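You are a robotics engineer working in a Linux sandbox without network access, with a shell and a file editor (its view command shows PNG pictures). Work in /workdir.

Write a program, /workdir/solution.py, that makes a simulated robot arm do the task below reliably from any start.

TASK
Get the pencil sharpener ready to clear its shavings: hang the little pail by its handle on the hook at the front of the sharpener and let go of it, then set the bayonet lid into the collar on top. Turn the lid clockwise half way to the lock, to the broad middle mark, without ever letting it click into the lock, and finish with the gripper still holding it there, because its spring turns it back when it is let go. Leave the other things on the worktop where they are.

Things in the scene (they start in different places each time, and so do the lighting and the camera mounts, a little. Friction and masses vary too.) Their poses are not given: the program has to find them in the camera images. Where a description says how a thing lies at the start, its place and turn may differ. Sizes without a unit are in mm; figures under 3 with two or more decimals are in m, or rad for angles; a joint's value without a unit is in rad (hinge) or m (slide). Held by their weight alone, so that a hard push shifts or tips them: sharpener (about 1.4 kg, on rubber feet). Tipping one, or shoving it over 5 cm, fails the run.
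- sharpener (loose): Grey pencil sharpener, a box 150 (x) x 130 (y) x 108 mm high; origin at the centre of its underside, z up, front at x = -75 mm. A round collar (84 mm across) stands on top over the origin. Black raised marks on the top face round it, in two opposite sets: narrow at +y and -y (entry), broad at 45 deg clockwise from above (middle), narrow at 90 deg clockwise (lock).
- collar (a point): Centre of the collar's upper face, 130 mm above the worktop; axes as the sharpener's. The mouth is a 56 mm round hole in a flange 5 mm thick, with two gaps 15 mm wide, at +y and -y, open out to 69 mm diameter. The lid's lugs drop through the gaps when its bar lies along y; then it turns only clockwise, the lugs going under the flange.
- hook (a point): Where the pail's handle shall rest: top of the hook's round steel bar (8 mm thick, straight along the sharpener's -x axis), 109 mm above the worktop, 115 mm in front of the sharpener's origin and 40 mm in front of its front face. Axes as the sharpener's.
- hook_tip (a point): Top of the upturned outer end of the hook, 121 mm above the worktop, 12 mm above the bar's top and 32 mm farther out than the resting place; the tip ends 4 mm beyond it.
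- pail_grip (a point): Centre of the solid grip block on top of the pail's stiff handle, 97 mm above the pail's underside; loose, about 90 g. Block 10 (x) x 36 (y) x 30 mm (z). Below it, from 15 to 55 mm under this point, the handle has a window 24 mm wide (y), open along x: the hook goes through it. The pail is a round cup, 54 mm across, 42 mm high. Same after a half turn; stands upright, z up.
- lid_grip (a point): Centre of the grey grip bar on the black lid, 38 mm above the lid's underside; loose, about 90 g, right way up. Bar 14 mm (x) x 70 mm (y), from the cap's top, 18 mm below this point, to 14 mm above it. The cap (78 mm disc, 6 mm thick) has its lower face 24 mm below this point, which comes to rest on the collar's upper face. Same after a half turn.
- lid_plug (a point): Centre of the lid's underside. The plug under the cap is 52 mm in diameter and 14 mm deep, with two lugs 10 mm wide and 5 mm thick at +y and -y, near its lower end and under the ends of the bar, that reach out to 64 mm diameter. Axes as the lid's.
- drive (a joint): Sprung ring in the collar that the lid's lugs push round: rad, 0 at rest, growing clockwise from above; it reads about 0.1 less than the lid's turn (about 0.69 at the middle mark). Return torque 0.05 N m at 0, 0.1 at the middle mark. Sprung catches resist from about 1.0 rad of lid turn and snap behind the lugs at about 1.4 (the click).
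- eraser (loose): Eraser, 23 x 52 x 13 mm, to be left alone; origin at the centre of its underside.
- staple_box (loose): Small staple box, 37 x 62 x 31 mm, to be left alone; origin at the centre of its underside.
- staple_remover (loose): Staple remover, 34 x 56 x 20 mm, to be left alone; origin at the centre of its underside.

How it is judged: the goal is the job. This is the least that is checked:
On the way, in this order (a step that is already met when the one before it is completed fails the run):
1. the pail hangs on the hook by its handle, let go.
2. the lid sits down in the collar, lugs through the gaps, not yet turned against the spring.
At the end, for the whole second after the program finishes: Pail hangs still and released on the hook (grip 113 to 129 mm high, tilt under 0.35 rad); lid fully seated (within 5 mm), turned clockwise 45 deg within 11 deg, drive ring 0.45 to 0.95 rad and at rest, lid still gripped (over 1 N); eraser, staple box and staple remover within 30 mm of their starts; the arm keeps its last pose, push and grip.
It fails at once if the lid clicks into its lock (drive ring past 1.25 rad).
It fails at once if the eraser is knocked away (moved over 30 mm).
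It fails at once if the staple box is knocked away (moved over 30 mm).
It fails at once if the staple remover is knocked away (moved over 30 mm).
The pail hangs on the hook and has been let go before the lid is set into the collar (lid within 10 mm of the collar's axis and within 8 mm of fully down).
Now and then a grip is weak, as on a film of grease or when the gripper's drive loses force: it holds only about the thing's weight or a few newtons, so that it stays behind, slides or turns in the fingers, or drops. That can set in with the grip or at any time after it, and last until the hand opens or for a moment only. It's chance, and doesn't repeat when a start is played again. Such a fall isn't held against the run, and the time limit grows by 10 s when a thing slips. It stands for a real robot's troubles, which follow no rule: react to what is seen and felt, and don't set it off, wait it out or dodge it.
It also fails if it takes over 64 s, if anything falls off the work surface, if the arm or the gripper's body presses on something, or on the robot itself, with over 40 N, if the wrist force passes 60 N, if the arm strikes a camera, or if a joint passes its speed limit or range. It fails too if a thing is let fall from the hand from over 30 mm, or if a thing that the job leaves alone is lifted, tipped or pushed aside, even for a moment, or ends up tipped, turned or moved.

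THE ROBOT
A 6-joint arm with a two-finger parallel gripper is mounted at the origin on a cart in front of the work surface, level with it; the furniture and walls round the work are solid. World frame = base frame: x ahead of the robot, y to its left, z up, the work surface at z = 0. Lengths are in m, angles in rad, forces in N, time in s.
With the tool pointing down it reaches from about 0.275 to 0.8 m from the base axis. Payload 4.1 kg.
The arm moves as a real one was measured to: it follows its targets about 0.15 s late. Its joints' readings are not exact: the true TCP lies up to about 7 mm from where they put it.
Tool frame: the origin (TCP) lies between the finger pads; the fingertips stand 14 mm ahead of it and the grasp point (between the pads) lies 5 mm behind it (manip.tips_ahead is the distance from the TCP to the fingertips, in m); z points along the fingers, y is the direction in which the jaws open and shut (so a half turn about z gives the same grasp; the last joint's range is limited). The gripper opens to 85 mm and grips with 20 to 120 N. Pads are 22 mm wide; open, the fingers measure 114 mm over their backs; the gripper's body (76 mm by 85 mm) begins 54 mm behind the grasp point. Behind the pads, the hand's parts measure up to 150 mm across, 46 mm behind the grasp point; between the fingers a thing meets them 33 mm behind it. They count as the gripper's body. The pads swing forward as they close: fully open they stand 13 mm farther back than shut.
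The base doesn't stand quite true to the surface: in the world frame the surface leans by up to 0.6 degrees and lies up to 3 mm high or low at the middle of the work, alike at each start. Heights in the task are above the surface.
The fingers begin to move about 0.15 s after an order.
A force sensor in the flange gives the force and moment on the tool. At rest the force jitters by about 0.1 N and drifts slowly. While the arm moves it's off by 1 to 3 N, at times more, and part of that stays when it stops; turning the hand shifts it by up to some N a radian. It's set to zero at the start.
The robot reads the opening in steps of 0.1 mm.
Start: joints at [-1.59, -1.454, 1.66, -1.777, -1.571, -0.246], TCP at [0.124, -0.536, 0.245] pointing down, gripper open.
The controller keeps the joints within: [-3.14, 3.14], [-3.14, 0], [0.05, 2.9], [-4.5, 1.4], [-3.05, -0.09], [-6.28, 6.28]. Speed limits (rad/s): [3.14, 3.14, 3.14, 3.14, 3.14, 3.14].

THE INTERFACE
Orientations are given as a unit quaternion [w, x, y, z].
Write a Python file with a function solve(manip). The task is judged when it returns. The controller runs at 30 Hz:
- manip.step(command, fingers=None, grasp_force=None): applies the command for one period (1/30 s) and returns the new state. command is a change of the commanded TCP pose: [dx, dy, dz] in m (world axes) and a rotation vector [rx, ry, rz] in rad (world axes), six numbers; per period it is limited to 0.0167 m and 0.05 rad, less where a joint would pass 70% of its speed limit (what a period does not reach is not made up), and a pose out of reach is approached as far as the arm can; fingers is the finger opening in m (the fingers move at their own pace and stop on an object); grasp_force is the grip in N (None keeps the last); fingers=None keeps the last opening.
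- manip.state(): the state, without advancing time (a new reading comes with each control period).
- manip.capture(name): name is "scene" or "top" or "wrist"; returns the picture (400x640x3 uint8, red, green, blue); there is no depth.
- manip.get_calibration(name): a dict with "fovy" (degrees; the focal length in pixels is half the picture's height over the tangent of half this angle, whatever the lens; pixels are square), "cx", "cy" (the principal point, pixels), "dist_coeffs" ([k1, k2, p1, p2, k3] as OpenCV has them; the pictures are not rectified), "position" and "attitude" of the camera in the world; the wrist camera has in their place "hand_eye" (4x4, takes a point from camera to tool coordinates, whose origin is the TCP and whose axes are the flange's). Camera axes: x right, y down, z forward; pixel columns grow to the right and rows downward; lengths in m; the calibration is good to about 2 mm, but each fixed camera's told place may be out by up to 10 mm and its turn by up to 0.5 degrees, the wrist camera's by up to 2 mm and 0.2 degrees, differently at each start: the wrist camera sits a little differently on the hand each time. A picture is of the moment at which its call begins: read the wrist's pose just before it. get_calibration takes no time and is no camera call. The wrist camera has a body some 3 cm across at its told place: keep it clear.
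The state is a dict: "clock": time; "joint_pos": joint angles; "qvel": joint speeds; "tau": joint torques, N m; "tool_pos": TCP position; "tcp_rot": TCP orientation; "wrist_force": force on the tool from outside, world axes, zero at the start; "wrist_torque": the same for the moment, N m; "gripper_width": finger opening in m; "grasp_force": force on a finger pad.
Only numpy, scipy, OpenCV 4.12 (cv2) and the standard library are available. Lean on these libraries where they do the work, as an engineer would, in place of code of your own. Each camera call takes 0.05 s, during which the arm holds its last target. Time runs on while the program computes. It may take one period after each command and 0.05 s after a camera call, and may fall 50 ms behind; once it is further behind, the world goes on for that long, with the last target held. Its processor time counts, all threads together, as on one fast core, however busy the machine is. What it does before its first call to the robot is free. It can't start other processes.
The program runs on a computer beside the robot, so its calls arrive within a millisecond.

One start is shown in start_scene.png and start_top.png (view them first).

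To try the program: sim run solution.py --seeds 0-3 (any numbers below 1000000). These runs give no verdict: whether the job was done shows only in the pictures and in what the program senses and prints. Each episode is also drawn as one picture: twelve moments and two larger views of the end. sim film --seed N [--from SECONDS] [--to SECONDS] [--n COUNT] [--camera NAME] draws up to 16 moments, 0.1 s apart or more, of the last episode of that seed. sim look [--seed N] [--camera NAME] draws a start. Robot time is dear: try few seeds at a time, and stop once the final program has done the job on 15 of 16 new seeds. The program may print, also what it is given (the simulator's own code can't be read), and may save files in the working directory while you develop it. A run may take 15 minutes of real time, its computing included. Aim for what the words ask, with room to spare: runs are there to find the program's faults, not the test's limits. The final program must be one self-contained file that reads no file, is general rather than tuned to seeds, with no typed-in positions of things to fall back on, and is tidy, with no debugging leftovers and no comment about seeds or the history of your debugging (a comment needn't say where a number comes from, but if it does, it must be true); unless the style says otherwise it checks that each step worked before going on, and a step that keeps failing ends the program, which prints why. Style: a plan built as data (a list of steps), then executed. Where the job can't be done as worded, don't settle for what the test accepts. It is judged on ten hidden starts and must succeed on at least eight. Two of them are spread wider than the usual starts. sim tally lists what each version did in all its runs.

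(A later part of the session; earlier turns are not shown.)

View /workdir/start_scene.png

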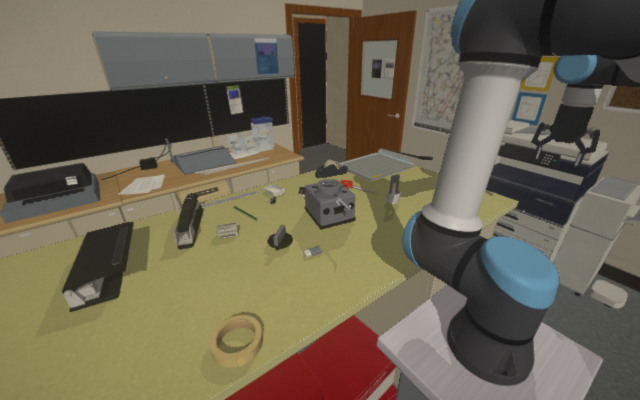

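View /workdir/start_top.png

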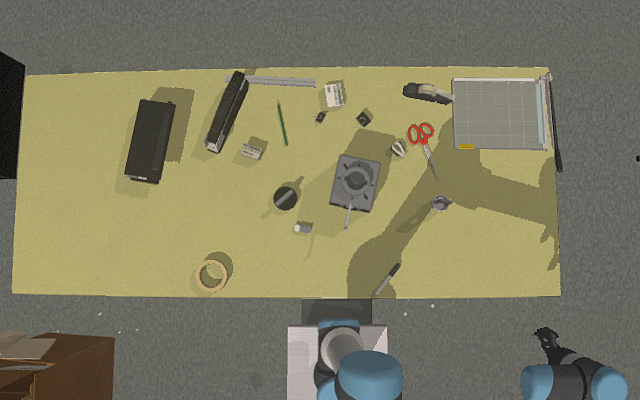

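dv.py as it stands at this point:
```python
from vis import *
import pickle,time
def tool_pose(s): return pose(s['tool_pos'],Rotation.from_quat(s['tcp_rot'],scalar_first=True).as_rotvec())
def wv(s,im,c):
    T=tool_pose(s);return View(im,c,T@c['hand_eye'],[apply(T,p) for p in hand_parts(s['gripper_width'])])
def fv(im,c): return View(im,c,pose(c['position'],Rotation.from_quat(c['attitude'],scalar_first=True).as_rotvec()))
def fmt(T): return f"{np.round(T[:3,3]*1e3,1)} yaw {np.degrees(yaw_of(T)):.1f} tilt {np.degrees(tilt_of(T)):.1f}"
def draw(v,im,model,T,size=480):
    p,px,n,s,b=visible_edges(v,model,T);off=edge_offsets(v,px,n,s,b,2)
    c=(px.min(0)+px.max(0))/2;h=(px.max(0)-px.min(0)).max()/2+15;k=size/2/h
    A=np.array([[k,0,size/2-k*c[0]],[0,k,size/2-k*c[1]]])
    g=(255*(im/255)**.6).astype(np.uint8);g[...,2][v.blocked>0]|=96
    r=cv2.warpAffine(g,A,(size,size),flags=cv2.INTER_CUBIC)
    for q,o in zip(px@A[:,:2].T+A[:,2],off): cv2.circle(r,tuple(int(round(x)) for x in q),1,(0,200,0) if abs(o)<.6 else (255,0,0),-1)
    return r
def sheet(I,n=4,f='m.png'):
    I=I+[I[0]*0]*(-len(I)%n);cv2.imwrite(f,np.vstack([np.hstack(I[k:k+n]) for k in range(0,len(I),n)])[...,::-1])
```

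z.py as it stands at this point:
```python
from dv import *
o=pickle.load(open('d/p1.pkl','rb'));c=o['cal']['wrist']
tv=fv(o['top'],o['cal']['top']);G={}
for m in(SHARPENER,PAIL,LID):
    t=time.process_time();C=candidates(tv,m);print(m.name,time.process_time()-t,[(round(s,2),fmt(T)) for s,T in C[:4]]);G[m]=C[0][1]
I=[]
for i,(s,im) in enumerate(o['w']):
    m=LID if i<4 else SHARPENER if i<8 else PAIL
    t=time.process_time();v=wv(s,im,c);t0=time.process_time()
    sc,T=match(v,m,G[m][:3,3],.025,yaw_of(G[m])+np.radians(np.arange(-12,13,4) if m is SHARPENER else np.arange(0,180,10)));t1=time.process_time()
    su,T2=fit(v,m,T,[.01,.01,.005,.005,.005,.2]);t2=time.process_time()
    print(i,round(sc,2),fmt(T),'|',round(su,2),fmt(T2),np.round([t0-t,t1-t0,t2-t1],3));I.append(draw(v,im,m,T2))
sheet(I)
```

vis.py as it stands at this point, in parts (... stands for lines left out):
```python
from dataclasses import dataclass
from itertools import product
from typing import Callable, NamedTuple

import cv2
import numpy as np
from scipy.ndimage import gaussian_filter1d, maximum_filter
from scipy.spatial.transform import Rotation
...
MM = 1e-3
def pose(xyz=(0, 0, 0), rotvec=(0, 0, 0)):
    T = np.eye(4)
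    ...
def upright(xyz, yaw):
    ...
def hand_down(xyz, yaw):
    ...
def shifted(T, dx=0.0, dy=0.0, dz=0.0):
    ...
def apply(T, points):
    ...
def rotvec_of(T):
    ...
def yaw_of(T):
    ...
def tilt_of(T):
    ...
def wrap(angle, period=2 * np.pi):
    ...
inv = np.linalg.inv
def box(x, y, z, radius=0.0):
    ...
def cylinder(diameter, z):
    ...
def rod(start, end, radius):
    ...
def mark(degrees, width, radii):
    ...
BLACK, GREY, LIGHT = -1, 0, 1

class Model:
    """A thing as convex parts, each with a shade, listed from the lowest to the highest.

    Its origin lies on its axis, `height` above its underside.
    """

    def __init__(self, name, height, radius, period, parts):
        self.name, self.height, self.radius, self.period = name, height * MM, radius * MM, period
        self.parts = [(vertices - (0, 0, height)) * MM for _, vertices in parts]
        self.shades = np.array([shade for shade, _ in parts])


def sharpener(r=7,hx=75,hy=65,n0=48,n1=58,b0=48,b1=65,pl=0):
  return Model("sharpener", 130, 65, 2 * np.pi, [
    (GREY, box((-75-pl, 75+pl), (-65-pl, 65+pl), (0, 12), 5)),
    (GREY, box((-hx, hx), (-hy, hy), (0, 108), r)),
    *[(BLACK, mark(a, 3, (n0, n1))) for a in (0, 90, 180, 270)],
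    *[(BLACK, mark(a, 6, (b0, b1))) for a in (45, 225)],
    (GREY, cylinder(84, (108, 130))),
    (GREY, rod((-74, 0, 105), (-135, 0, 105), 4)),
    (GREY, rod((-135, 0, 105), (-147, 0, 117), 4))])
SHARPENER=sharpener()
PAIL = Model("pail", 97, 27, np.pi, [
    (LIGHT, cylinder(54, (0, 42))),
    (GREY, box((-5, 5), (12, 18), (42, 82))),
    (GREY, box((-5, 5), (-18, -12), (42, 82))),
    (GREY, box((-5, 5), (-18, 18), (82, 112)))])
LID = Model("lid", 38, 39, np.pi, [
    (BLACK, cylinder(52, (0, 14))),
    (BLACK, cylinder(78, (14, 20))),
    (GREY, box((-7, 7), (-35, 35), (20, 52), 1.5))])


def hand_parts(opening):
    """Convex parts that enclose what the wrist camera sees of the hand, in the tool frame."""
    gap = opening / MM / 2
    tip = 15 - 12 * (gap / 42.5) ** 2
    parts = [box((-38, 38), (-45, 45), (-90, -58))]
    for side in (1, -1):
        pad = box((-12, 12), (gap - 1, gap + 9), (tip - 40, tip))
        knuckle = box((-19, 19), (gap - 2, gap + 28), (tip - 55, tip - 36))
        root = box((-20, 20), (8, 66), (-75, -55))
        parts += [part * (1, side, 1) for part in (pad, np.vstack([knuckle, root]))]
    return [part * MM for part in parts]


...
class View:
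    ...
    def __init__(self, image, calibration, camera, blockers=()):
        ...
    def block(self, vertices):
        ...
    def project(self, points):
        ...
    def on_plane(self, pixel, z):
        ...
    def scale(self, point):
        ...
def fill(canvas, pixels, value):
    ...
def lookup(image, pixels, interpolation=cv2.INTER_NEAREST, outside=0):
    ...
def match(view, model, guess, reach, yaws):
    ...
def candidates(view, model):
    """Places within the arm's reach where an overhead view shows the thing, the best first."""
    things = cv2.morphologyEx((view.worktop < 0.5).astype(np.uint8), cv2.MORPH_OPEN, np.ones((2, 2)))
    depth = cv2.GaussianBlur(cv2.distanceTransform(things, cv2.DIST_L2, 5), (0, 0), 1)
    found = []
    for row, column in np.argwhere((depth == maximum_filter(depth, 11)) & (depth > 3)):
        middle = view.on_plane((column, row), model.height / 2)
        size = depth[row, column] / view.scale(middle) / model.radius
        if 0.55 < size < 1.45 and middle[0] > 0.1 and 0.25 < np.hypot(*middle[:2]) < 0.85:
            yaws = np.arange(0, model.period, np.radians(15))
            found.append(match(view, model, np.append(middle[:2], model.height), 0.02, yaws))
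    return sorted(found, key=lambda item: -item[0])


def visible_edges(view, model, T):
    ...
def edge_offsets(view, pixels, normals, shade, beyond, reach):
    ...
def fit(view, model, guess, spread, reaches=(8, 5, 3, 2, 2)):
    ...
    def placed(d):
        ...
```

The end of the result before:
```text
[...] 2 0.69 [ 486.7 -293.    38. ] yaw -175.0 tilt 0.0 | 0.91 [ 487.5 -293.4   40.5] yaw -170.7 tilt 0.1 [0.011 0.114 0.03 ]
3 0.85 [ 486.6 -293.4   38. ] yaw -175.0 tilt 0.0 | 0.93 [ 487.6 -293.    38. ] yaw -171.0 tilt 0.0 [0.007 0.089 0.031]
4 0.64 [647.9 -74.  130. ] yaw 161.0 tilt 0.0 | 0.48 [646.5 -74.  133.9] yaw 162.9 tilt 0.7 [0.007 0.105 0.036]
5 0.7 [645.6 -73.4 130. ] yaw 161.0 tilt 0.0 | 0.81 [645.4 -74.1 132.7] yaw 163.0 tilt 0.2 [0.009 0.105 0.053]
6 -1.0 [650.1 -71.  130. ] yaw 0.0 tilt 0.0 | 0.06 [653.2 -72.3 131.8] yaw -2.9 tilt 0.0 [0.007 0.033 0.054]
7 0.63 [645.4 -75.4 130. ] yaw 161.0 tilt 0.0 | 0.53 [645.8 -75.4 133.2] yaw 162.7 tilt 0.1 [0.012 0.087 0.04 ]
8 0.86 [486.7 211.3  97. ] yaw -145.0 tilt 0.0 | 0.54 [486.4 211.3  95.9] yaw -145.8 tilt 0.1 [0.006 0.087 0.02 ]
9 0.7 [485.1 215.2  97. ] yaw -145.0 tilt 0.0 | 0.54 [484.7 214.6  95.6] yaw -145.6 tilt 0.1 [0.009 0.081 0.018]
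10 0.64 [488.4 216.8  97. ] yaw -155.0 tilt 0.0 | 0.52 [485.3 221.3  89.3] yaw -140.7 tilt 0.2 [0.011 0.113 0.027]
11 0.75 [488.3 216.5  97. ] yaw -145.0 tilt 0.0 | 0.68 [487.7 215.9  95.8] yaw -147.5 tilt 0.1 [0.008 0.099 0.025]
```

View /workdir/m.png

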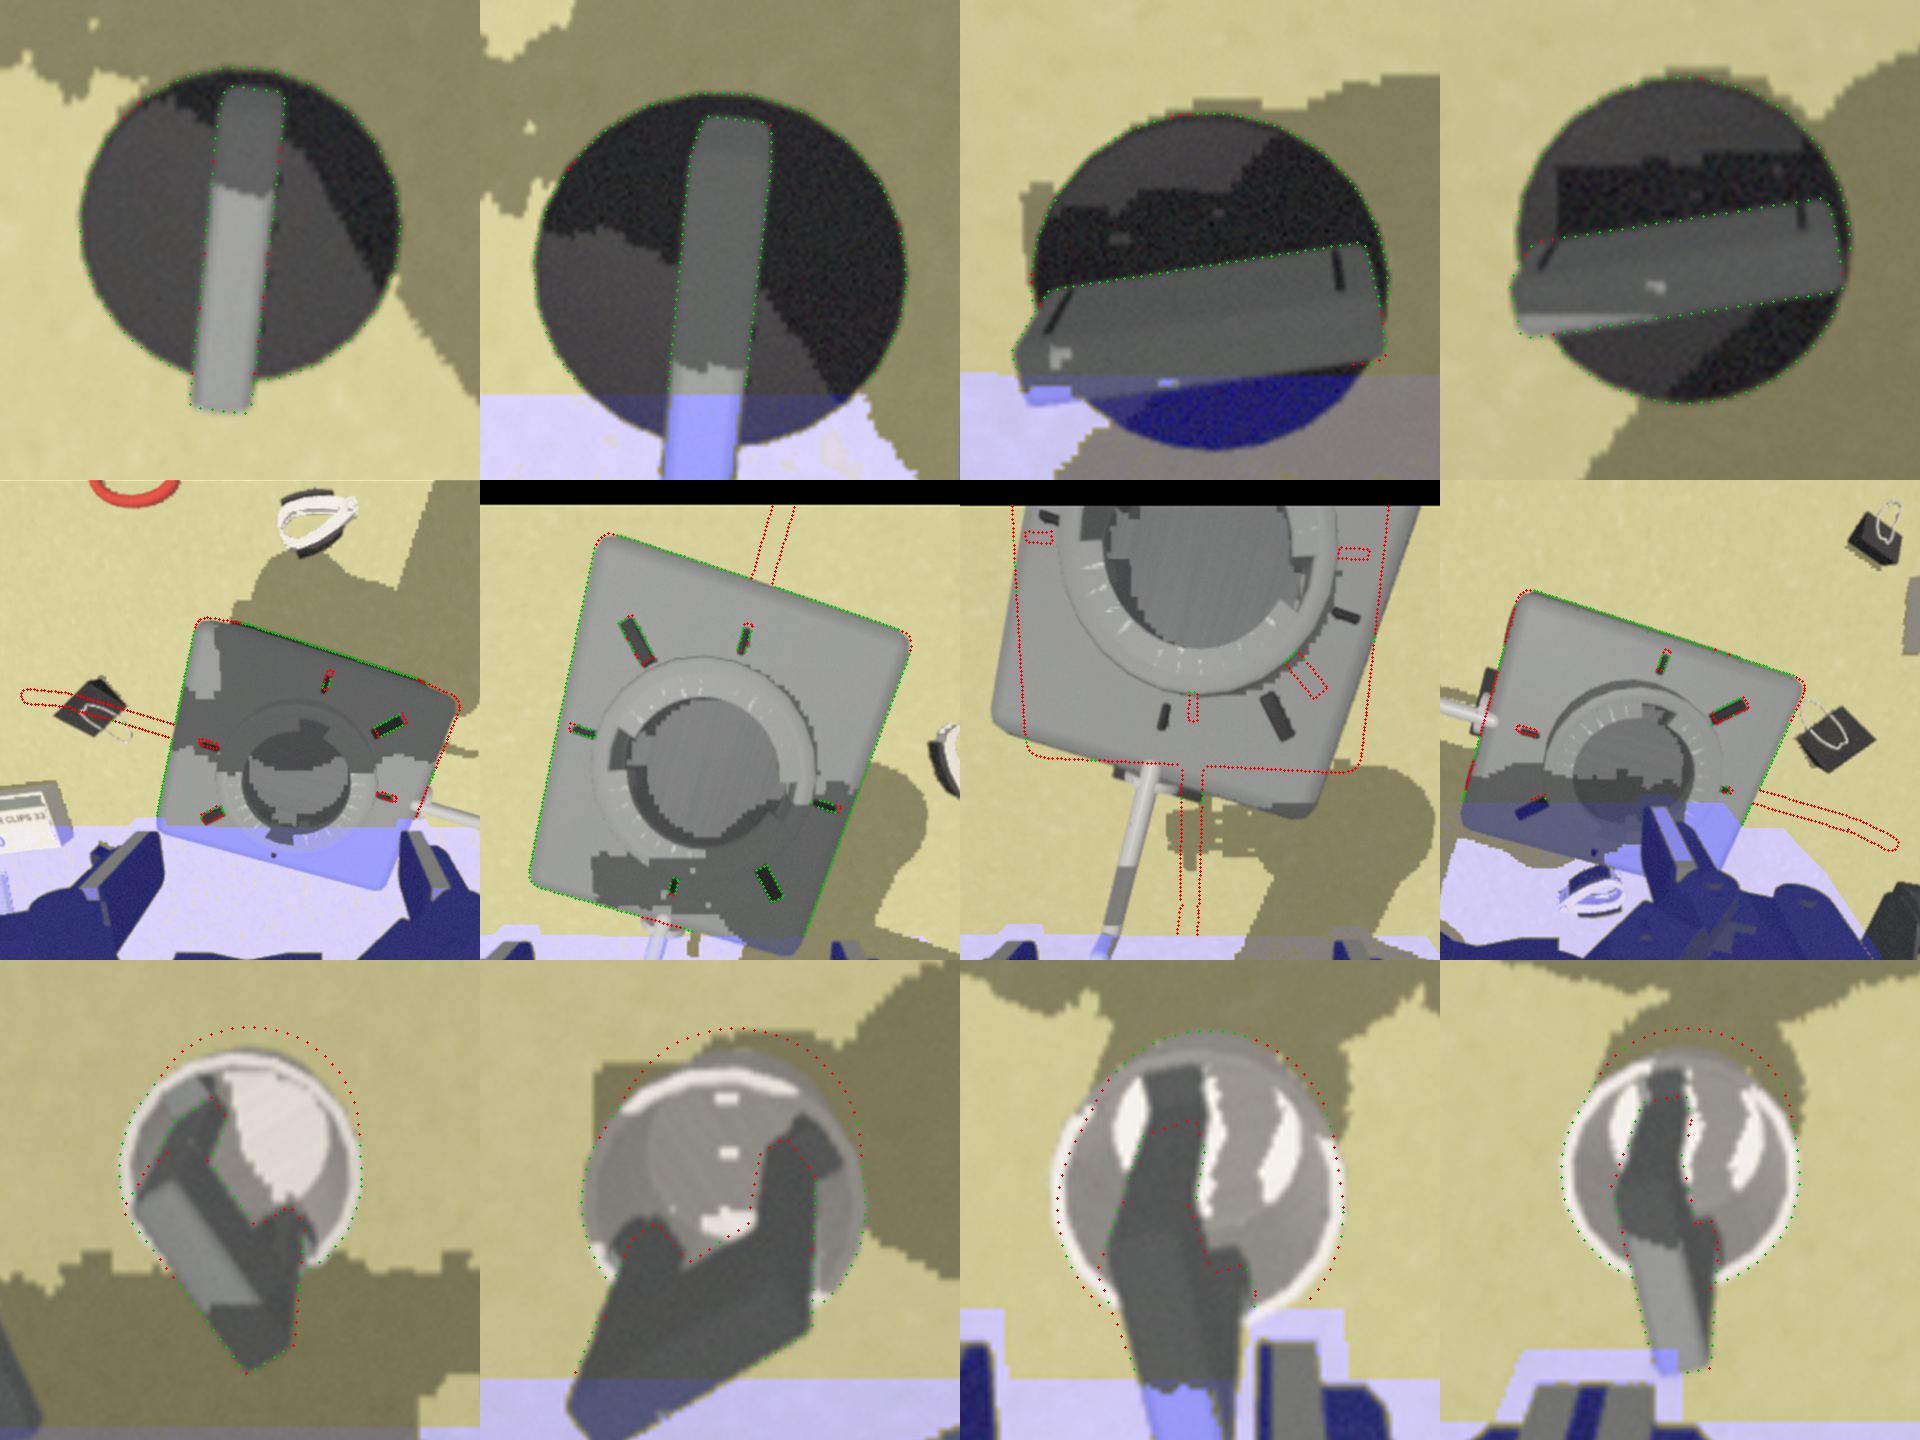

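```bash
cd /workdir; python3 - <<'E'
s=open('vis.py').read()
s=s.replace("parts = [box((-38, 38), (-45, 45), (-90, -58))]","parts = [box((-13, 13), (-45, 45), (-90, -60))]")
s=s.replace("knuckle = box((-19, 19), (gap - 2, gap + 28), (tip - 55, tip - 36))\n        root = box((-20, 20), (8, 66), (-75, -55))","knuckle = box((-15, 15), (gap - 2, gap + 24), (tip - 50, tip - 36))\n        root = box((-20, 20), (12, 66), (-75, -65))")
open('vis.py','w').write(s)
E
cat > z.py <<'E'
from dv import *
from scipy.optimize import minimize
o=pickle.load(open('d/p1.pkl','rb'));c=o['cal']['wrist']
V=[wv(s,im,c) for s,im in o['w']]
def sh(r,hx,hy,n0,n1,b0,b1,px,py,bw,kx,ph):
  return Model("sharpener", 130, 65, 2 * np.pi, [
    (GREY, box((-px, px), (-py, py), (0, ph), 4)),
    (GREY, box((-hx, hx), (-hy, hy), (0, 108), r)),
    *[(BLACK, mark(a, 3, (n0, n1))) for a in (0, 90, 180, 270)],
    *[(BLACK, mark(a, bw, (b0, b1))) for a in (45, 225)],
    (GREY, cylinder(84, (108, 130))),
    (GREY, rod((-74, 0, 105), (-kx, 0, 105), 4)),
    (GREY, rod((-kx, 0, 105), (-147, 0, 117), 4))])
def pl(d0,d1,fy,fz,lw,fx):
  return Model("pail", 97, 27, np.pi, [
    (LIGHT, np.vstack([cylinder(d0, (0,)),cylinder(d1, (42,))])),
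    (GREY, box((-fx, fx), (12, fy), (36, fz))),(GREY, box((-fx, fx), (-fy,-12), (36, fz))),
    (GREY, box((-lw, lw), (12, 18), (42, 82))),
    (GREY, box((-lw, lw), (-18, -12), (42, 82))),
    (GREY, box((-5, 5), (-18, 18), (82, 112)))])
I=[]
for f,x0,idx,T0,free in((sh,[7,75,65,48,58,48,65,75,65,6,135,12],range(4,8),upright([.646,-.074,.131],-.297),[0,3,4,5,6,7,8,9,10]),(pl,[42,54,24,42,5,5],range(8,12),upright([.4865,.2145,.097],.6),range(6))):
    P={i:T0 for i in idx};x=np.array(x0,float)
    def cost(x,re=(2,2)):
        m=f(*x);e=[];Q={}
        for i in idx:
            su,T=fit(V[i],m,P[i],[.01,.01,.01,.002,.002,.2],re);Q[i]=T
            p,px,n,s,b=visible_edges(V[i],m,T);off=edge_offsets(V[i],px,n,s,b,2);e.append(np.minimum(np.nan_to_num(off,nan=1)**2,1).mean())
        return np.mean(e),Q
    best,P=cost(x,(8,5,3,2))
    for st in(2,1,1,.5,.5):
        for k in free:
            for d in(st,-st):
                while 1:
                    y=x.copy();y[k]+=d;e,Q=cost(y)
                    if e<best-1e-4: best,x=e,y
                    else:break
        print(best,x);best,P=cost(x)
    for i in idx: print(fmt(P[i]));I.append(draw(V[i],o['w'][i][1],f(*x),P[i]))
for i in (1,10,11,5):
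    g=(255*(o['w'][i][1]/255)**.6).astype(np.uint8);g[...,2][V[i].blocked>0]|=96;I.append(cv2.resize(g[:,120:520],(480,480)))
sheet(I)
E
python3 z.py
```

View /workdir/m.png

```text
0.15206378993903474 [  9.  75.  65.  46.  56.  46.  63.  75.  67.   6. 143.  12.]
0.13408094127485826 [  9.  75.  65.  46.  56.  46.  64.  75.  67.   6. 142.  12.]
0.13323336177394568 [  9.  75.  65.  46.  56.  46.  64.  76.  67.   6. 142.  12.]
0.13152780824477395 [  9.   75.   65.   46.   56.   46.   64.   76.   67.    6.  141.5  12. ]
0.12937875564415843 [  9.   75.   65.   46.5  56.   46.   64.   76.   67.5   6.  141.5  12. ]
[646.9 -73.5 134.3] yaw -16.9 tilt 0.2
[645.5 -74.1 134.5] yaw -17.0 tilt 0.2
[645.5 -74.2 134.5] yaw -17.0 tilt 0.3
[646.  -75.3 135.1] yaw -17.1 tilt 0.5
0.2720932450568405 [44. 54. 24. 42.  5.  5.]
0.22176628653191005 [45. 55. 24. 43.  5.  5.]
0.21586922664763047 [45. 55. 24. 45.  5.  5.]
0.20565995854914473 [45.5 55.  24.  44.5  5.   5. ]
0.20565995854914473 [45.5 55.  24.  44.5  5.   5. ]
[485.9 210.3  92.5] yaw 34.3 tilt 0.0
[483.9 214.7  93.1] yaw 33.1 tilt 0.2
[487.1 216.9  94.1] yaw 32.5 tilt 0.2
[487.5 217.   92. ] yaw 32.5 tilt 0.1
```

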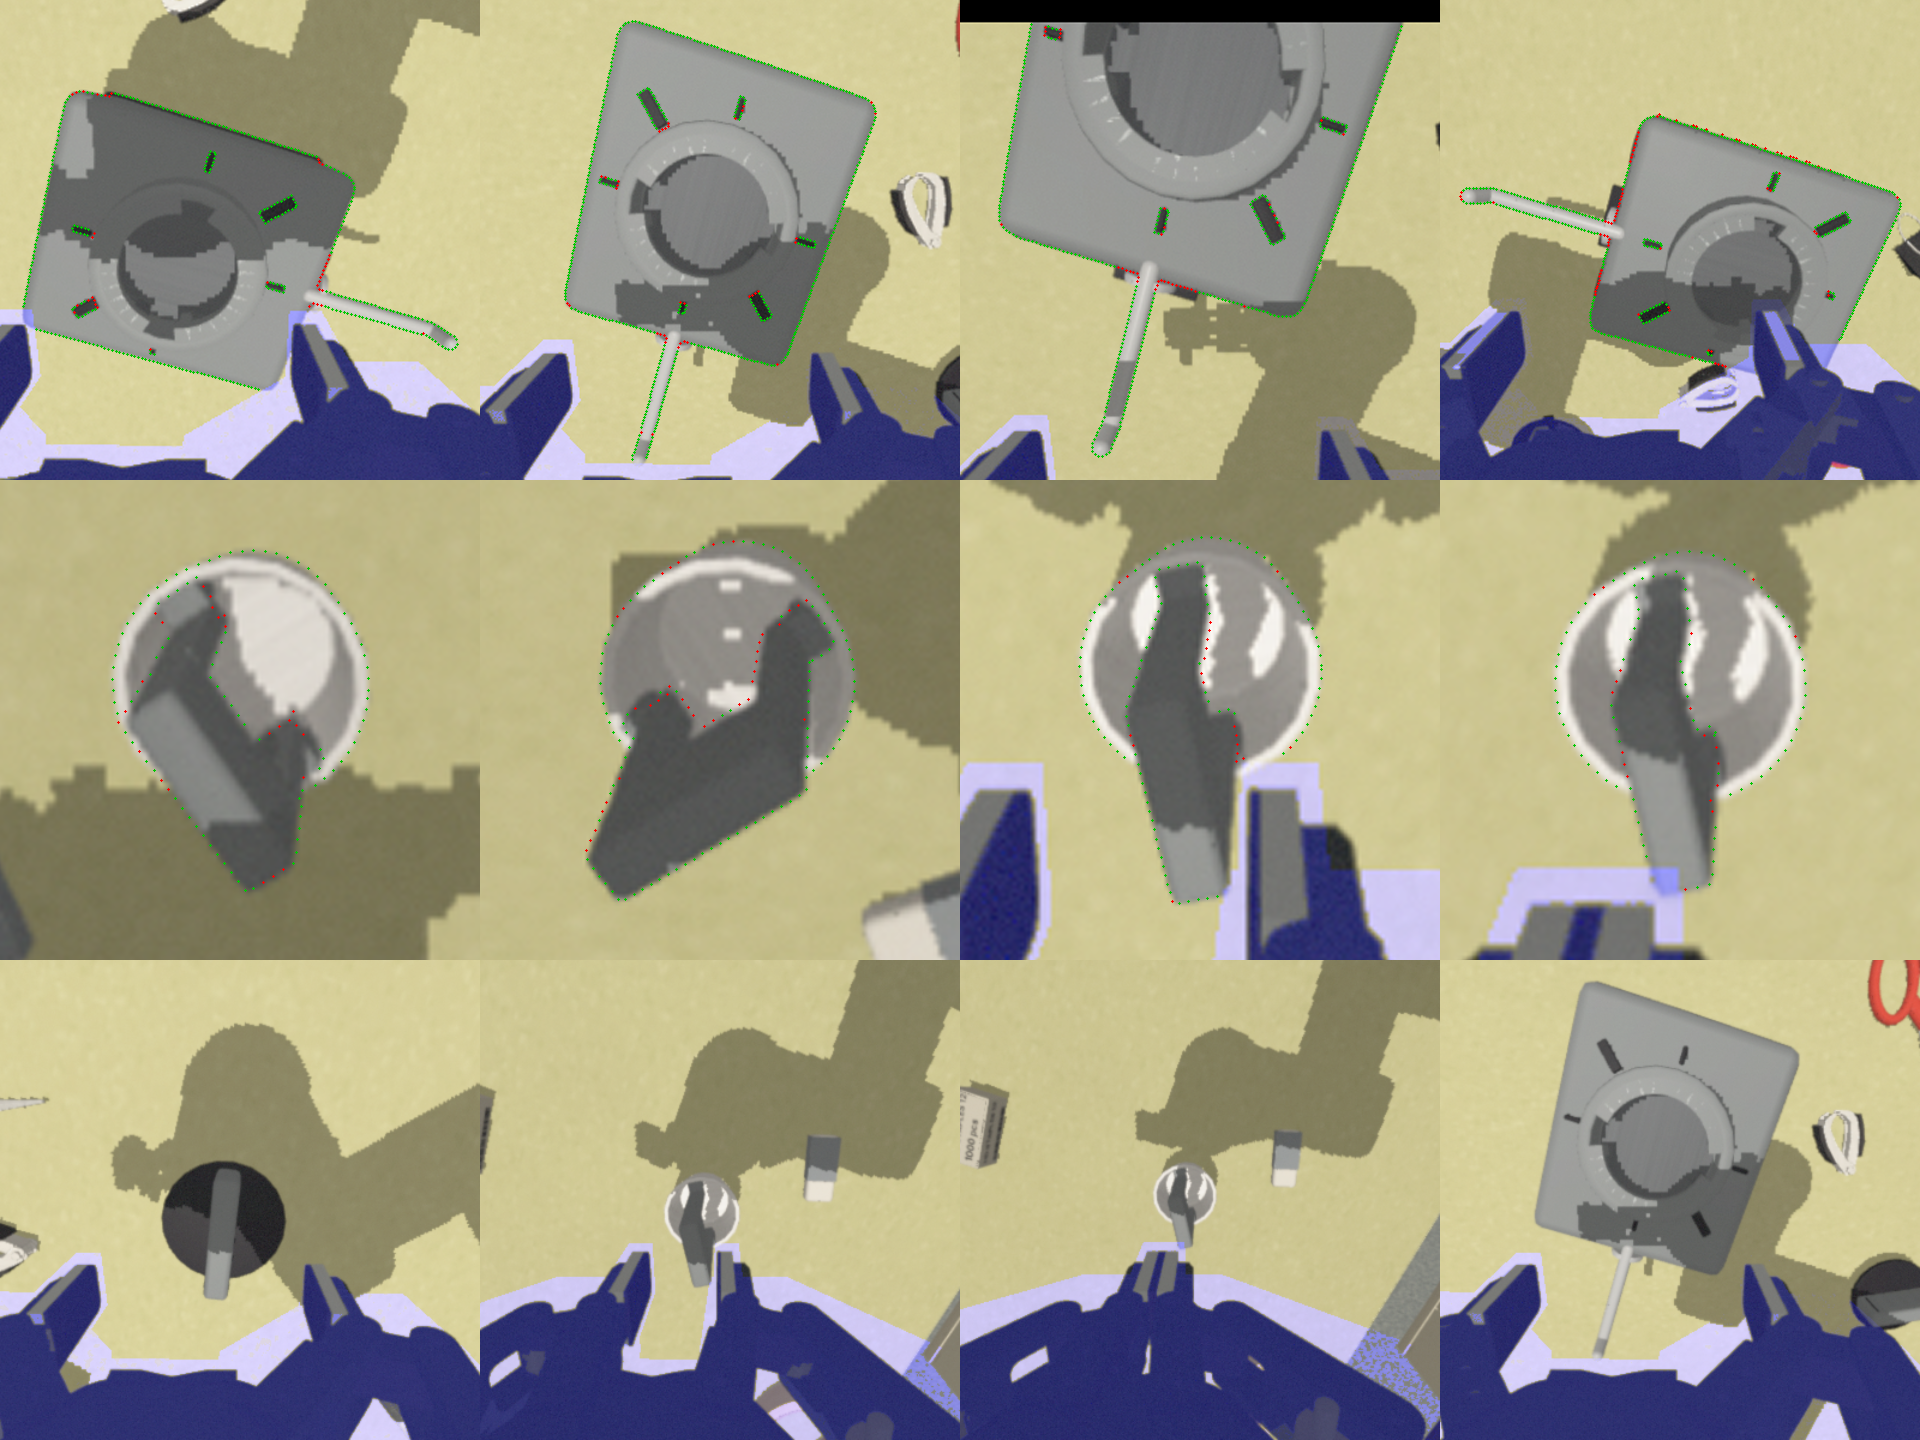

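```bash
cd /workdir; python3 - <<'E'
s=open('vis.py').read()
a=s.index("def sharpener(");b=s.index("LID = Model")
s=s[:a]+'''SHARPENER = Model("sharpener", 130, 65, [
    (GREY, box((-76, 76), (-67, 67), (0, 12), 4)),
    (GREY, box((-75, 75), (-65, 65), (0, 108), 9)),
    *[(BLACK, mark(a, 3, (46, 56))) for a in (0, 90, 180, 270)],
    *[(BLACK, mark(a, 6, (46, 64))) for a in (45, 225)],
    (GREY, cylinder(84, (108, 130))),
    (LIGHT, rod((-74, 0, 105), (-141, 0, 105), 4)),
    (LIGHT, rod((-141, 0, 105), (-147, 0, 117), 4))])
PAIL = Model("pail", 97, 27, [
    (LIGHT, np.vstack([cylinder(45, (0,)), cylinder(54.5, (42,))])),
    *[(GREY, box((-5, 5), (12, 24), (37, 44)) * (1, side, 1)) for side in (1, -1)],
    *[(GREY, box((-5, 5), (12, 18), (42, 82)) * (1, side, 1)) for side in (1, -1)],
    (GREY, box((-5, 5), (-18, 18), (82, 112)))])
'''+s[b:]
s=s.replace('"lid", 38, 39, np.pi,','"lid", 38, 39,').replace("radius, period, parts","radius, parts").replace("self.name, self.height, self.radius, self.period = name, height * MM, radius * MM, period","self.name, self.height, self.radius = name, height * MM, radius * MM")
s=s.replace("np.arange(0, model.period, np.radians(15))","np.radians(np.arange(0, 180, 15))")
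s=s.replace("    things = cv2.morphologyEx((view.worktop < 0.5).astype(np.uint8), cv2.MORPH_OPEN, np.ones((2, 2)))","    things = ((view.worktop < 0.5) & (view.blocked == 0)).astype(np.uint8)")
open('vis.py','w').write(s)
E
cat > ctl.py <<'E'


# ---------------------------------------------------------------- the arm

class Trouble(Exception):
    """A step did not work."""


class Arm:
    """Smooth, guarded moves of the hand, and pictures with their camera poses."""

    RATE = 30
    KNOCK = 14.0        # a change of force this large within a third of a second stops any move

    def __init__(self, manip):
        self.manip = manip
        self.state = manip.state()
        self.target = self.tool
        self.opening, self.force = None, None
        self.grip_width = None      # set while the grip is being watched
        self.forces = deque([self.state["wrist_force"]], 10)

    @property
    def tool(self):
        return pose(self.state["tool_pos"], Rotation.from_quat(self.state["tcp_rot"], scalar_first=True).as_rotvec())

    @property
    def width(self):
        return self.state["gripper_width"]

    def tick(self, target=None):
        target = self.target if target is None else target
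        command = np.r_[target[:3, 3] - self.target[:3, 3], rotvec_of(target @ inv(self.target))]
        self.state = self.manip.step(command, self.opening, self.force)
        self.target = target
        self.forces.append(self.state["wrist_force"])

    def wait(self, seconds):
        for _ in range(round(seconds * self.RATE)):
            self.tick()

    def check_grip(self):
        if self.grip_width is not None and abs(self.width - self.grip_width) > 3 * MM:
            raise Trouble(f"the grip is gone (opening {self.width / MM:.1f} mm)")

    def halt(self):
        """Bring the target back to where the hand is."""
        for target in self.line(self.tool, np.linspace(0, 1, 7)[1:]):
            self.tick(target)

    def line(self, goal, fractions):
        start, turn = self.target, rotvec_of(goal @ inv(self.target))
        for f in fractions:
            T = pose(rotvec=f * turn) @ start
            T[:3, 3] = start[:3, 3] + f * (goal - start)[:3, 3]
            yield T

    def move(self, goal, speed=0.42, spin=1.35, settle=True):
        """Straight move; speed and spin are the peak rates."""
        distance = np.linalg.norm((goal - self.target)[:3, 3])
        angle = np.linalg.norm(rotvec_of(goal @ inv(self.target)))
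        for target in self.line(goal, profile(distance, angle, speed, spin, self.RATE)):
            self.tick(target)
            self.check_grip()
            if np.linalg.norm(self.forces[-1] - self.forces[0]) > self.KNOCK:
                self.halt()
                raise Trouble("the hand met something")
        if settle:
            self.settle()

    def settle(self):
        for _ in range(self.RATE):
            error = inv(self.target) @ self.tool
            if np.linalg.norm(error[:3, 3]) < 0.3 * MM and np.linalg.norm(rotvec_of(error)) < 0.002:
                return
            self.tick()
            self.check_grip()
        if np.linalg.norm(error[:3, 3]) > 3 * MM:
            self.target = self.tool
            raise Trouble("the arm did not reach its target")

    def lower(self, depth, speed, limit):
        """Go down until something pushes back with `limit`. Returns whether it did."""
        rest = np.mean(list(self.forces)[-3:], axis=0)[2]
        goal = shifted(self.target, dz=-depth)
        count = max(1, int(np.ceil(depth / speed * self.RATE)))
        for target in self.line(goal, np.minimum(np.arange(1, count + 7) / count, 1)):
            self.tick(target)
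            if self.forces[-1][2] - rest > limit:
                self.tick(self.tool)
                self.wait(0.2)
                return True
        return False

    def fingers(self, opening, force=None):
        """Work the fingers and wait until they stand still."""
        self.grip_width = None
        self.opening, self.force = opening, force
        self.wait(0.25)
        widths = deque([np.inf], 4)
        for _ in range(2 * self.RATE):
            self.tick()
            widths.append(self.width)
            if np.ptp(widths) < 0.25 * MM:
                return

    def look(self):
        self.state = self.manip.state()
        tool, calibration = self.tool, self.manip.get_calibration("wrist")
        hand = [apply(tool, part) for part in hand_parts(self.width)]
        return View(self.manip.capture("wrist"), calibration, tool @ calibration["hand_eye"], hand)

    def look_from_top(self):
        calibration = self.manip.get_calibration("top")
        attitude = Rotation.from_quat(calibration["attitude"], scalar_first=True)
        return View(self.manip.capture("top"), calibration, pose(calibration["position"], attitude.as_rotvec()))

    def camera_over(self, xy, z, yaw):
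        """The hand's pose that puts the wrist camera straight above a place."""
        offset = apply(hand_down((0, 0, 0), yaw), self.manip.get_calibration("wrist")["hand_eye"][:3, 3])
        return hand_down(np.append(xy - offset[:2], z), yaw)


def profile(distance, angle, speed, spin, rate, acceleration=1.2, spin_up=5.0):
    """Fractions of a move at each period: smooth ramps about a stretch at the peak rate."""
    cruise = max(distance / speed, angle / spin, 1e-3)
    push = max(distance / acceleration, angle / spin_up, 1e-3)
    cruise = max(cruise, np.sqrt(push))
    ramp = max(2, int(np.ceil(push / cruise * rate)))
    rates = np.convolve(np.ones(int(np.ceil(cruise * rate))), np.hanning(ramp + 2)[1:-1])
    return np.cumsum(rates) / rates.sum()


# ---------------------------------------------------------------- the job

class Grasp(NamedTuple):
    thickness: float    # between the pads
    opening: float      # on the way in and out
    above: float        # TCP over the thing's grip point


GRASPS = {PAIL: Grasp(10 * MM, 34 * MM, 6 * MM), LID: Grasp(14 * MM, 38 * MM, 3 * MM)}
GRIP_FORCE = 40.0
TRAVEL_Z = 0.19             # TCP height at which the empty hand clears all of the job's things
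CARRY_CLEARANCE = 0.06      # a carried thing's underside over the worktop
MIN_SUPPORT = 0.5

# Places of the pail's and the lid's grip points, from the collar, in the sharpener's axes.
PAIL_BEFORE_HOOK = np.array([-175, 0, 16]) * MM
PAIL_THREADED = np.array([-115, 0, 16]) * MM
PAIL_HANGING = np.array([-115, 0, -6]) * MM
LID_OVER_COLLAR = np.array([0, 0, 46]) * MM
LID_SEATED = np.array([0, 0, 24]) * MM
LID_TURN = -np.pi / 4

# Uncertainty of a guess along (m) and about (rad) the thing's own x, y, z.
STANDING = (0.01, 0.01, 0.006, 0.004, 0.004, 0.2)
SEEN_BEFORE = (0.003, 0.003, 0.003, 0.003, 0.003, 0.02)
IN_HAND = (0.002, 0.006, 0.006, 0.05, 0.004, 0.02)
LOOSE = (0.006, 0.006, 0.006, 0.1, 0.1, 0.1)


class Job:
    """What is known about the scene, and the actions that the plan is made of."""

    def __init__(self, manip):
        self.arm = Arm(manip)
        self.leads = {}         # places still to be tried for each thing
        self.poses = {}         # world poses as last measured
        self.held = None        # the thing in the hand
        self.in_hand = None     # its pose in the tool frame
        self.as_gripped = None
        self.picked_from = None

    # ---- helpers

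    @property
    def work_yaw(self):
        """The hand's turn at the sharpener: jaws along the sharpener's x."""
        return self.yaw_near(yaw_of(self.poses[SHARPENER]) + np.pi / 2, self.home_yaw)

    @staticmethod
    def yaw_near(yaw, other):
        return other + wrap(yaw - other, np.pi)

    def hand_for(self, place, turn=0.0):
        """The hand's pose that puts the held thing at a place of the sharpener, square to it."""
        options = [self.poses[SHARPENER] @ upright(place, turn + flip) @ inv(self.in_hand) for flip in (0, np.pi)]
        return min(options, key=lambda T: abs(wrap(yaw_of(T) - self.work_yaw - turn)))

    def rise(self, z, speed=0.3):
        if self.arm.target[2, 3] < z - MM:
            self.arm.move(shifted(self.arm.target, dz=z - self.arm.target[2, 3]), speed, settle=False)

    def look(self, past=()):
        """A wrist picture in which the things in `past` count as standing in the way."""
        view = self.arm.look()
        for model in past:
            T = self.arm.tool @ self.in_hand if model is self.held else self.poses[model]
            for part in model.parts:
                view.block(apply(T, part + np.sign(part - part.mean(0)) * 2 * MM))
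        return view

    def refit(self, view, model, guess, spread, reaches=(8, 5, 3, 2, 2)):
        support, T = fit(view, model, guess, spread, reaches)
        if support < MIN_SUPPORT:
            raise Trouble(f"the {model.name} is not where it was expected (edge support {support:.2f})")
        return T

    def check_hold(self):
        """Measure the held thing in the hand; it must not have slid or turned much."""
        self.arm.check_grip()
        view = self.look()
        tool = self.arm.tool
        self.in_hand = inv(tool) @ self.refit(view, self.held, tool @ self.in_hand, IN_HAND, (12, 8, 5, 3, 2, 2))
        slip = inv(self.as_gripped) @ self.in_hand
        slid, turned = np.linalg.norm(slip[:3, 3]), np.linalg.norm(rotvec_of(slip))
        if slid > 5 * MM or turned > 0.1:
            raise Trouble(f"the {self.held.name} slid {slid / MM:.0f} mm and turned {turned:.2f} rad in the fingers")

    # ---- finding things

    def survey(self):
        view = self.arm.look_from_top()
        self.home_yaw = yaw_of(self.arm.tool)
        for model in (SHARPENER, LID, PAIL):
            self.leads[model] = [T for score, T in candidates(view, model) if score > 0.3]
            if not self.leads[model]:
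                raise Trouble(f"the top camera shows no {model.name}")
        self.poses[SHARPENER] = self.leads[SHARPENER][0]

    def measure_sharpener(self):
        guess = self.poses[SHARPENER]
        self.arm.move(self.arm.camera_over(guess[:2, 3], TRAVEL_Z + 0.02, self.work_yaw))
        view = self.look()
        _, guess = match(view, SHARPENER, guess[:3, 3], 0.03, yaw_of(guess) + np.radians(np.arange(-12, 13, 4)))
        support, T = max((fit(view, SHARPENER, guess @ upright((0, 0, 0), flip), STANDING) for flip in (0, np.pi)),
                         key=lambda result: result[0])
        self.poses[SHARPENER] = T
        if support < MIN_SUPPORT:
            raise Trouble(f"the sharpener does not fit the picture (edge support {support:.2f})")

    def find(self, model):
        """Go over the best lead for a thing and measure it there."""
        if not self.leads[model]:
            raise Trouble(f"there is no place left to look for the {model.name}")
        guess = self.leads[model].pop(0)
        self.arm.opening = GRASPS[model].opening
        self.rise(TRAVEL_Z)
        self.arm.move(hand_down(np.append(guess[:2, 3], TRAVEL_Z), self.yaw_near(yaw_of(guess) + np.pi / 2, self.work_yaw)))
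        view = self.look()
        _, guess = match(view, model, guess[:3, 3], 0.03, np.radians(np.arange(0, 180, 10)))
        self.poses[model] = self.refit(view, model, guess, STANDING)

    # ---- picking up

    def grasp_pose(self, model):
        T = self.poses[model]
        return hand_down(T[:3, 3] + (0, 0, GRASPS[model].above), self.yaw_near(yaw_of(T) + np.pi / 2, yaw_of(self.arm.target)))

    def grip(self, model):
        arm, grasp = self.arm, GRASPS[model]
        arm.move(shifted(self.grasp_pose(model), dz=0.05))
        self.poses[model] = self.refit(self.look(), model, self.poses[model], STANDING)
        arm.move(shifted(self.grasp_pose(model), dz=0.035), settle=False)
        arm.move(self.grasp_pose(model), 0.1)
        arm.fingers(0.0, GRIP_FORCE)
        if abs(arm.width - grasp.thickness) > 2 * MM:
            raise Trouble(f"the fingers closed to {arm.width / MM:.1f} mm on the {model.name}")
        arm.grip_width = arm.width
        self.held, self.picked_from = model, arm.target
        self.in_hand = self.as_gripped = inv(arm.tool) @ self.poses[model]

    def lift(self):
        self.arm.move(shifted(self.picked_from, dz=CARRY_CLEARANCE), 0.2)
        self.check_hold()

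    # ---- the pail

    def carry_to_hook(self):
        goal = self.hand_for(PAIL_BEFORE_HOOK)
        x, y, _ = apply(inv(self.poses[SHARPENER]), self.arm.target[:3, 3])
        height = max(goal[2, 3], self.arm.target[2, 3])
        if x > PAIL_BEFORE_HOOK[0]:
            # Come round the sharpener's corner and the hook's tip.
            corner = self.hand_for(PAIL_BEFORE_HOOK + (0, np.clip(y, -0.07, 0.07) if x < -0.11 else np.clip(y, -0.11, 0.11), 0))
            self.arm.move(shifted(corner, dz=height - corner[2, 3]), 0.3, settle=False)
        self.arm.move(goal, 0.3)
        self.check_hold()

    def thread(self):
        self.arm.move(self.hand_for(PAIL_BEFORE_HOOK), settle=False)
        self.arm.move(self.hand_for(PAIL_THREADED), 0.08)
        self.check_hold()

    def hang(self):
        arm = self.arm
        arm.move(self.hand_for(PAIL_HANGING + (0, 0, 5 * MM)), 0.08)
        z0 = arm.tool[2, 3]
        touched = arm.lower(9 * MM, 0.008, 2.5)
        print("hang", touched, (arm.tool[2, 3] - z0) / MM + 5)
        arm.fingers(24 * MM)
        self.poses[PAIL], self.held = arm.tool @ self.in_hand, None
        arm.move(shifted(arm.target, dz=0.05), 0.15)

    def check_hanging(self):
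        self.poses[PAIL] = self.refit(self.look(), PAIL, self.poses[PAIL], LOOSE)
        error = apply(inv(self.poses[SHARPENER]), self.poses[PAIL][:3, 3]) - PAIL_HANGING
        print("hanging", error / MM, tilt_of(self.poses[PAIL]))
        if np.any(np.abs(error) > np.array([25, 12, 8]) * MM) or tilt_of(self.poses[PAIL]) > 0.3:
            raise Trouble("the pail does not hang on the hook")

    # ---- the lid

    def carry_to_collar(self):
        arm = self.arm
        height = self.hand_for(LID_OVER_COLLAR)[2, 3] + 0.015
        self.rise(height)
        arm.move(arm.camera_over(self.poses[SHARPENER][:2, 3], height, self.work_yaw), 0.3)
        self.poses[SHARPENER] = self.refit(self.look(past=(LID, PAIL)), SHARPENER, self.poses[SHARPENER], SEEN_BEFORE)
        arm.move(self.hand_for(LID_OVER_COLLAR), 0.2)
        self.check_hold()

    def seat(self):
        arm = self.arm
        arm.move(self.hand_for(LID_SEATED + (0, 0, 18 * MM)))
        z0 = arm.tool[2, 3]
        touched = arm.lower(22 * MM, 0.015, 5.0)
        print("seat", touched, (arm.tool[2, 3] - z0) / MM + 18)
        if (arm.tool[2, 3] - z0) / MM + 18 > 5:
            raise Trouble("the lid stands on the collar")
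        arm.move(shifted(arm.target, dz=0.7 * MM))
        self.check_hold()

    def turn(self):
        arm = self.arm
        lid = arm.target @ self.in_hand
        arm.move(lid @ upright((0, 0, 0), LID_TURN) @ inv(self.in_hand), spin=0.6)
        self.check_hold()
        arm.wait(0.5)


class Step(NamedTuple):
    name: str
    action: Callable
    args: tuple = ()


PLAN = [
    Step("survey", Job.survey),
    Step("measure the sharpener", Job.measure_sharpener),
    Step("find the pail", Job.find, (PAIL,)),
    Step("grip the pail", Job.grip, (PAIL,)),
    Step("lift the pail", Job.lift),
    Step("carry the pail to the hook", Job.carry_to_hook),
    Step("thread", Job.thread),
    Step("hang", Job.hang),
    Step("check", Job.check_hanging),
    Step("find the lid", Job.find, (LID,)),
    Step("grip the lid", Job.grip, (LID,)),
    Step("lift the lid", Job.lift),
    Step("carry", Job.carry_to_collar),
    Step("seat", Job.seat),
    Step("turn", Job.turn),
]


def solve(manip):
    job = Job(manip)
    for step in PLAN:
        try:
            step.action(job, *step.args)
        except Trouble as t:
            print(step.name, t)
            return
        print(f"{job.arm.state['clock']:.1f} {step.name}")
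E
cat > harness.py <<'E'

# ======== development harness
import pickle, os, time
_solve, _fit = solve, fit
LOG = {'states': [], 'fits': [], 'imgs': [], 'cmd': []}
class Rec:
    def __init__(s, m): s.m = m; s.tips_ahead = m.tips_ahead; s.t = 0
    def state(s): return s.m.state()
    def get_calibration(s, n): return s.m.get_calibration(n)
    def capture(s, n):
        st = s.m.state(); im = s.m.capture(n); LOG['imgs'].append((n, st, im)); return im
    def step(s, c, f=None, g=None):
        f, g = INJECT(s, f, g)
        st = s.m.step(c, f, g); s.t = st['clock']; LOG['states'].append(st); LOG['cmd'].append(c); return st
def INJECT(s, f, g): return f, g
def fit(view, model, guess, spread, *a, **k):
    su, T = _fit(view, model, guess, spread, *a, **k)
    st = LOG['imgs'][-1][1]
    tool = pose(st['tool_pos'], Rotation.from_quat(st['tcp_rot'], scalar_first=True).as_rotvec())
    H = inv(tool) @ T
    if VERBOSE: print(f"   [{st['clock']:.1f}] {model.name} sup {su:.2f} {np.round(T[:3,3]*1e3,1)} yaw {np.degrees(yaw_of(T)):.1f} tilt {np.round(np.degrees(T[:2,2]),1)} | tool {np.round(H[:3,3]*1e3,1)} w {st['gripper_width']*1e3:.1f} F {st['grasp_force']:.0f}")
    LOG['fits'].append((len(LOG['imgs']) - 1, model.name, guess, T, su, spread))
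    return su, T
VERBOSE = True
def solve(m):
    LOG['cal'] = {n: m.get_calibration(n) for n in ('top', 'wrist', 'scene')}
    try: _solve(Rec(m))
    finally:
        name = f"d/run_{int(time.time()*10)%10**7}_{int(LOG['cal']['top']['position'][0]*1e6)%1000}.pkl"; print(name)
        pickle.dump(LOG, open(name, 'wb'))
E
sed -i 's/^from dataclasses import dataclass/from collections import deque/' vis.py
cat vis.py ctl.py harness.py > dev.py; sim run dev.py --seeds 0-1
```

```text
seed 0: ran (27.43 s, 0.08 s of it while the program computed)
  peaks (forces smoothed over 0.04 s; joint_speed as a share of its limit): {'wrist_N': 10.37, 'joint_speed': 0.49}
  printed:
    0.0 survey
       [2.7] sharpener sup 0.01 [647.3 -73.8 134.3] yaw 163.0 tilt [-0.1  0.2] | tool [75.5 18.7 75.7] w 85.4 F 0
       [2.7] sharpener sup 0.88 [647.3 -73.8 134.3] yaw -17.0 tilt [-0.1  0.2] | tool [75.5 18.7 75.7] w 85.4 F 0
    2.7 measure the sharpener
       [4.1] pail sup 0.94 [487.1 216.1  94.7] yaw 32.6 tilt [-0.1 -0. ] | tool [-1.9  4.5 95.4] w 34.0 F 0
    4.1 find the pail
       [4.9] pail sup 0.94 [486.8 216.1  95.2] yaw 32.5 tilt [-0.1  0. ] | tool [-0.2  0.2 55.6] w 34.0 F 0
    6.3 grip the pail
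       [7.2] pail sup 0.97 [486.9 216.9 155.8] yaw 32.3 tilt [-0.3  0.2] | tool [-0.7 -0.5  5.3] w 9.3 F 46
    7.2 lift the pail
       [8.6] pail sup 0.97 [479.8 -22.4 149.9] yaw -17.0 tilt [-0.2  0.2] | tool [-0.6 -0.5  5.1] w 9.3 F 45
    8.6 carry the pail to the hook
       [9.8] pail sup 0.71 [537.  -40.1 150. ] yaw -17.1 tilt [-0.2  0.1] | tool [-0.5 -0.5  4.9] w 9.3 F 45
    9.8 thread
    hang False -4.084546020398626
    12.9 hang
       [12.9] pail sup 0.86 [537.7 -40.4 122.3] yaw -16.9 tilt [-0.4 -0.7] | tool [-0.2 -0.9 56.3] w 23.9 F 0
    hanging [ 0.3911972  -0.10638553 -5.63713966] 0.014300143242791582
    12.9 check
       [14.4] lid sup 0.96 [ 490.2 -292.1   37.5] yaw 8.9 tilt [-0.1  0. ] | tool [ -0.7   1.8 152.5] w 38.0 F 0
    14.4 find the lid
       [15.4] lid sup 0.93 [ 489.8 -292.2   39.3] yaw 9.0 tilt [-0.1  0.1] | tool [ 0.   0.3 51.4] w 38.0 F 0
    16.9 grip the lid
       [17.6] lid sup 0.95 [ 490.1 -291.6   99.9] yaw 9.0 tilt [-0.2  1.3] | tool [-0.5 -0.4  2.2] w 13.3 F 41
    17.6 lift the lid
       [20.0] sharpener sup 1.00 [647.2 -73.9 134. ] yaw -17.0 tilt [-0.1  0.3] | tool [71.9 16.6 63.3] w 13.3 F 41
       [20.9] lid sup 0.95 [647.2 -73.7 180.1] yaw -17.2 tilt [-0.   0.4] | tool [-0.3 -0.4  2. ] w 13.3 F 41
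    20.9 carry
    seat True -1.750097798896359
       [23.2] lid sup 0.95 [647.2 -73.7 157.1] yaw -17.2 tilt [-0.1  0.3] | tool [-0.3 -0.4  1.5] w 13.3 F 41
    23.2 seat
       [25.6] lid sup 0.86 [647.2 -74.  157.1] yaw -61.8 tilt [-0.1  0.3] | tool [-0.3 -0.5  1.8] w 13.3 F 41
    26.1 turn
    d/run_2161578_127.pkl
seed 1: ran (15.86 s, 0.14 s of it while the program computed)
  peaks (forces smoothed over 0.04 s; joint_speed as a share of its limit): {'wrist_N': 2.37, 'joint_speed': 0.66}
  printed:
    0.0 survey
       [2.8] sharpener sup 0.90 [646.6  -6.2 133.7] yaw 15.1 tilt [ 0. -0.] | tool [88.7  9.6 76.2] w 85.4 F 0
       [2.8] sharpener sup 0.02 [646.6  -6.2 133.7] yaw -165.0 tilt [0. 0.] | tool [88.7  9.6 76.2] w 85.4 F 0
    2.8 measure the sharpener
       [4.0] pail sup 0.81 [468.3 177.8  94.7] yaw 37.4 tilt [-0.  0.] | tool [13.7  1.8 95.3] w 34.0 F 0
    4.0 find the pail
       [4.8] pail sup 0.72 [468.4 178.2  94.8] yaw 37.2 tilt [-0.1  0. ] | tool [-0.1 -0.3 56.2] w 34.0 F 0
    6.2 grip the pail
       [7.0] pail sup 0.82 [470.  179.8 156.1] yaw 37.4 tilt [-0.2  0.1] | tool [-0.3 -2.3  4.4] w 9.3 F 46
    7.0 lift the pail
       [8.7] pail sup 0.85 [477.5 -51.7 149.2] yaw 14.9 tilt [ 0.1 -0.1] | tool [-0.1 -2.3  4.9] w 9.3 F 46
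    8.7 carry the pail to the hook
       [9.9] pail sup 0.68 [535.3 -36.  150.2] yaw 15.1 tilt [0.  0.1] | tool [-0.3 -2.3  4.4] w 9.3 F 46
    9.9 thread
    hang False -4.1276692767310035
    13.1 hang
       [13.1] pail sup 0.76 [536.1 -36.2 121.9] yaw 15.4 tilt [ 0.5 -0.8] | tool [ 0.1 -2.9 56. ] w 23.9 F 0
    hanging [ 0.54955268 -0.19107538 -5.86370617] 0.016180851404601067
    13.1 check
       [14.5] lid sup 0.05 [467.1 242.2  37.4] yaw 18.1 tilt [ 0. -0.] | tool [-40.2  18.3 152.6] w 38.0 F 0
    find the lid the lid is not where it was expected (edge support 0.05)
    d/run_2161427_910.pkl
seed 0 drawn, picture: /workdir/pics/film_4_0.png
seed 1 drawn, picture: /workdir/pics/film_4_1.png
2 run
```

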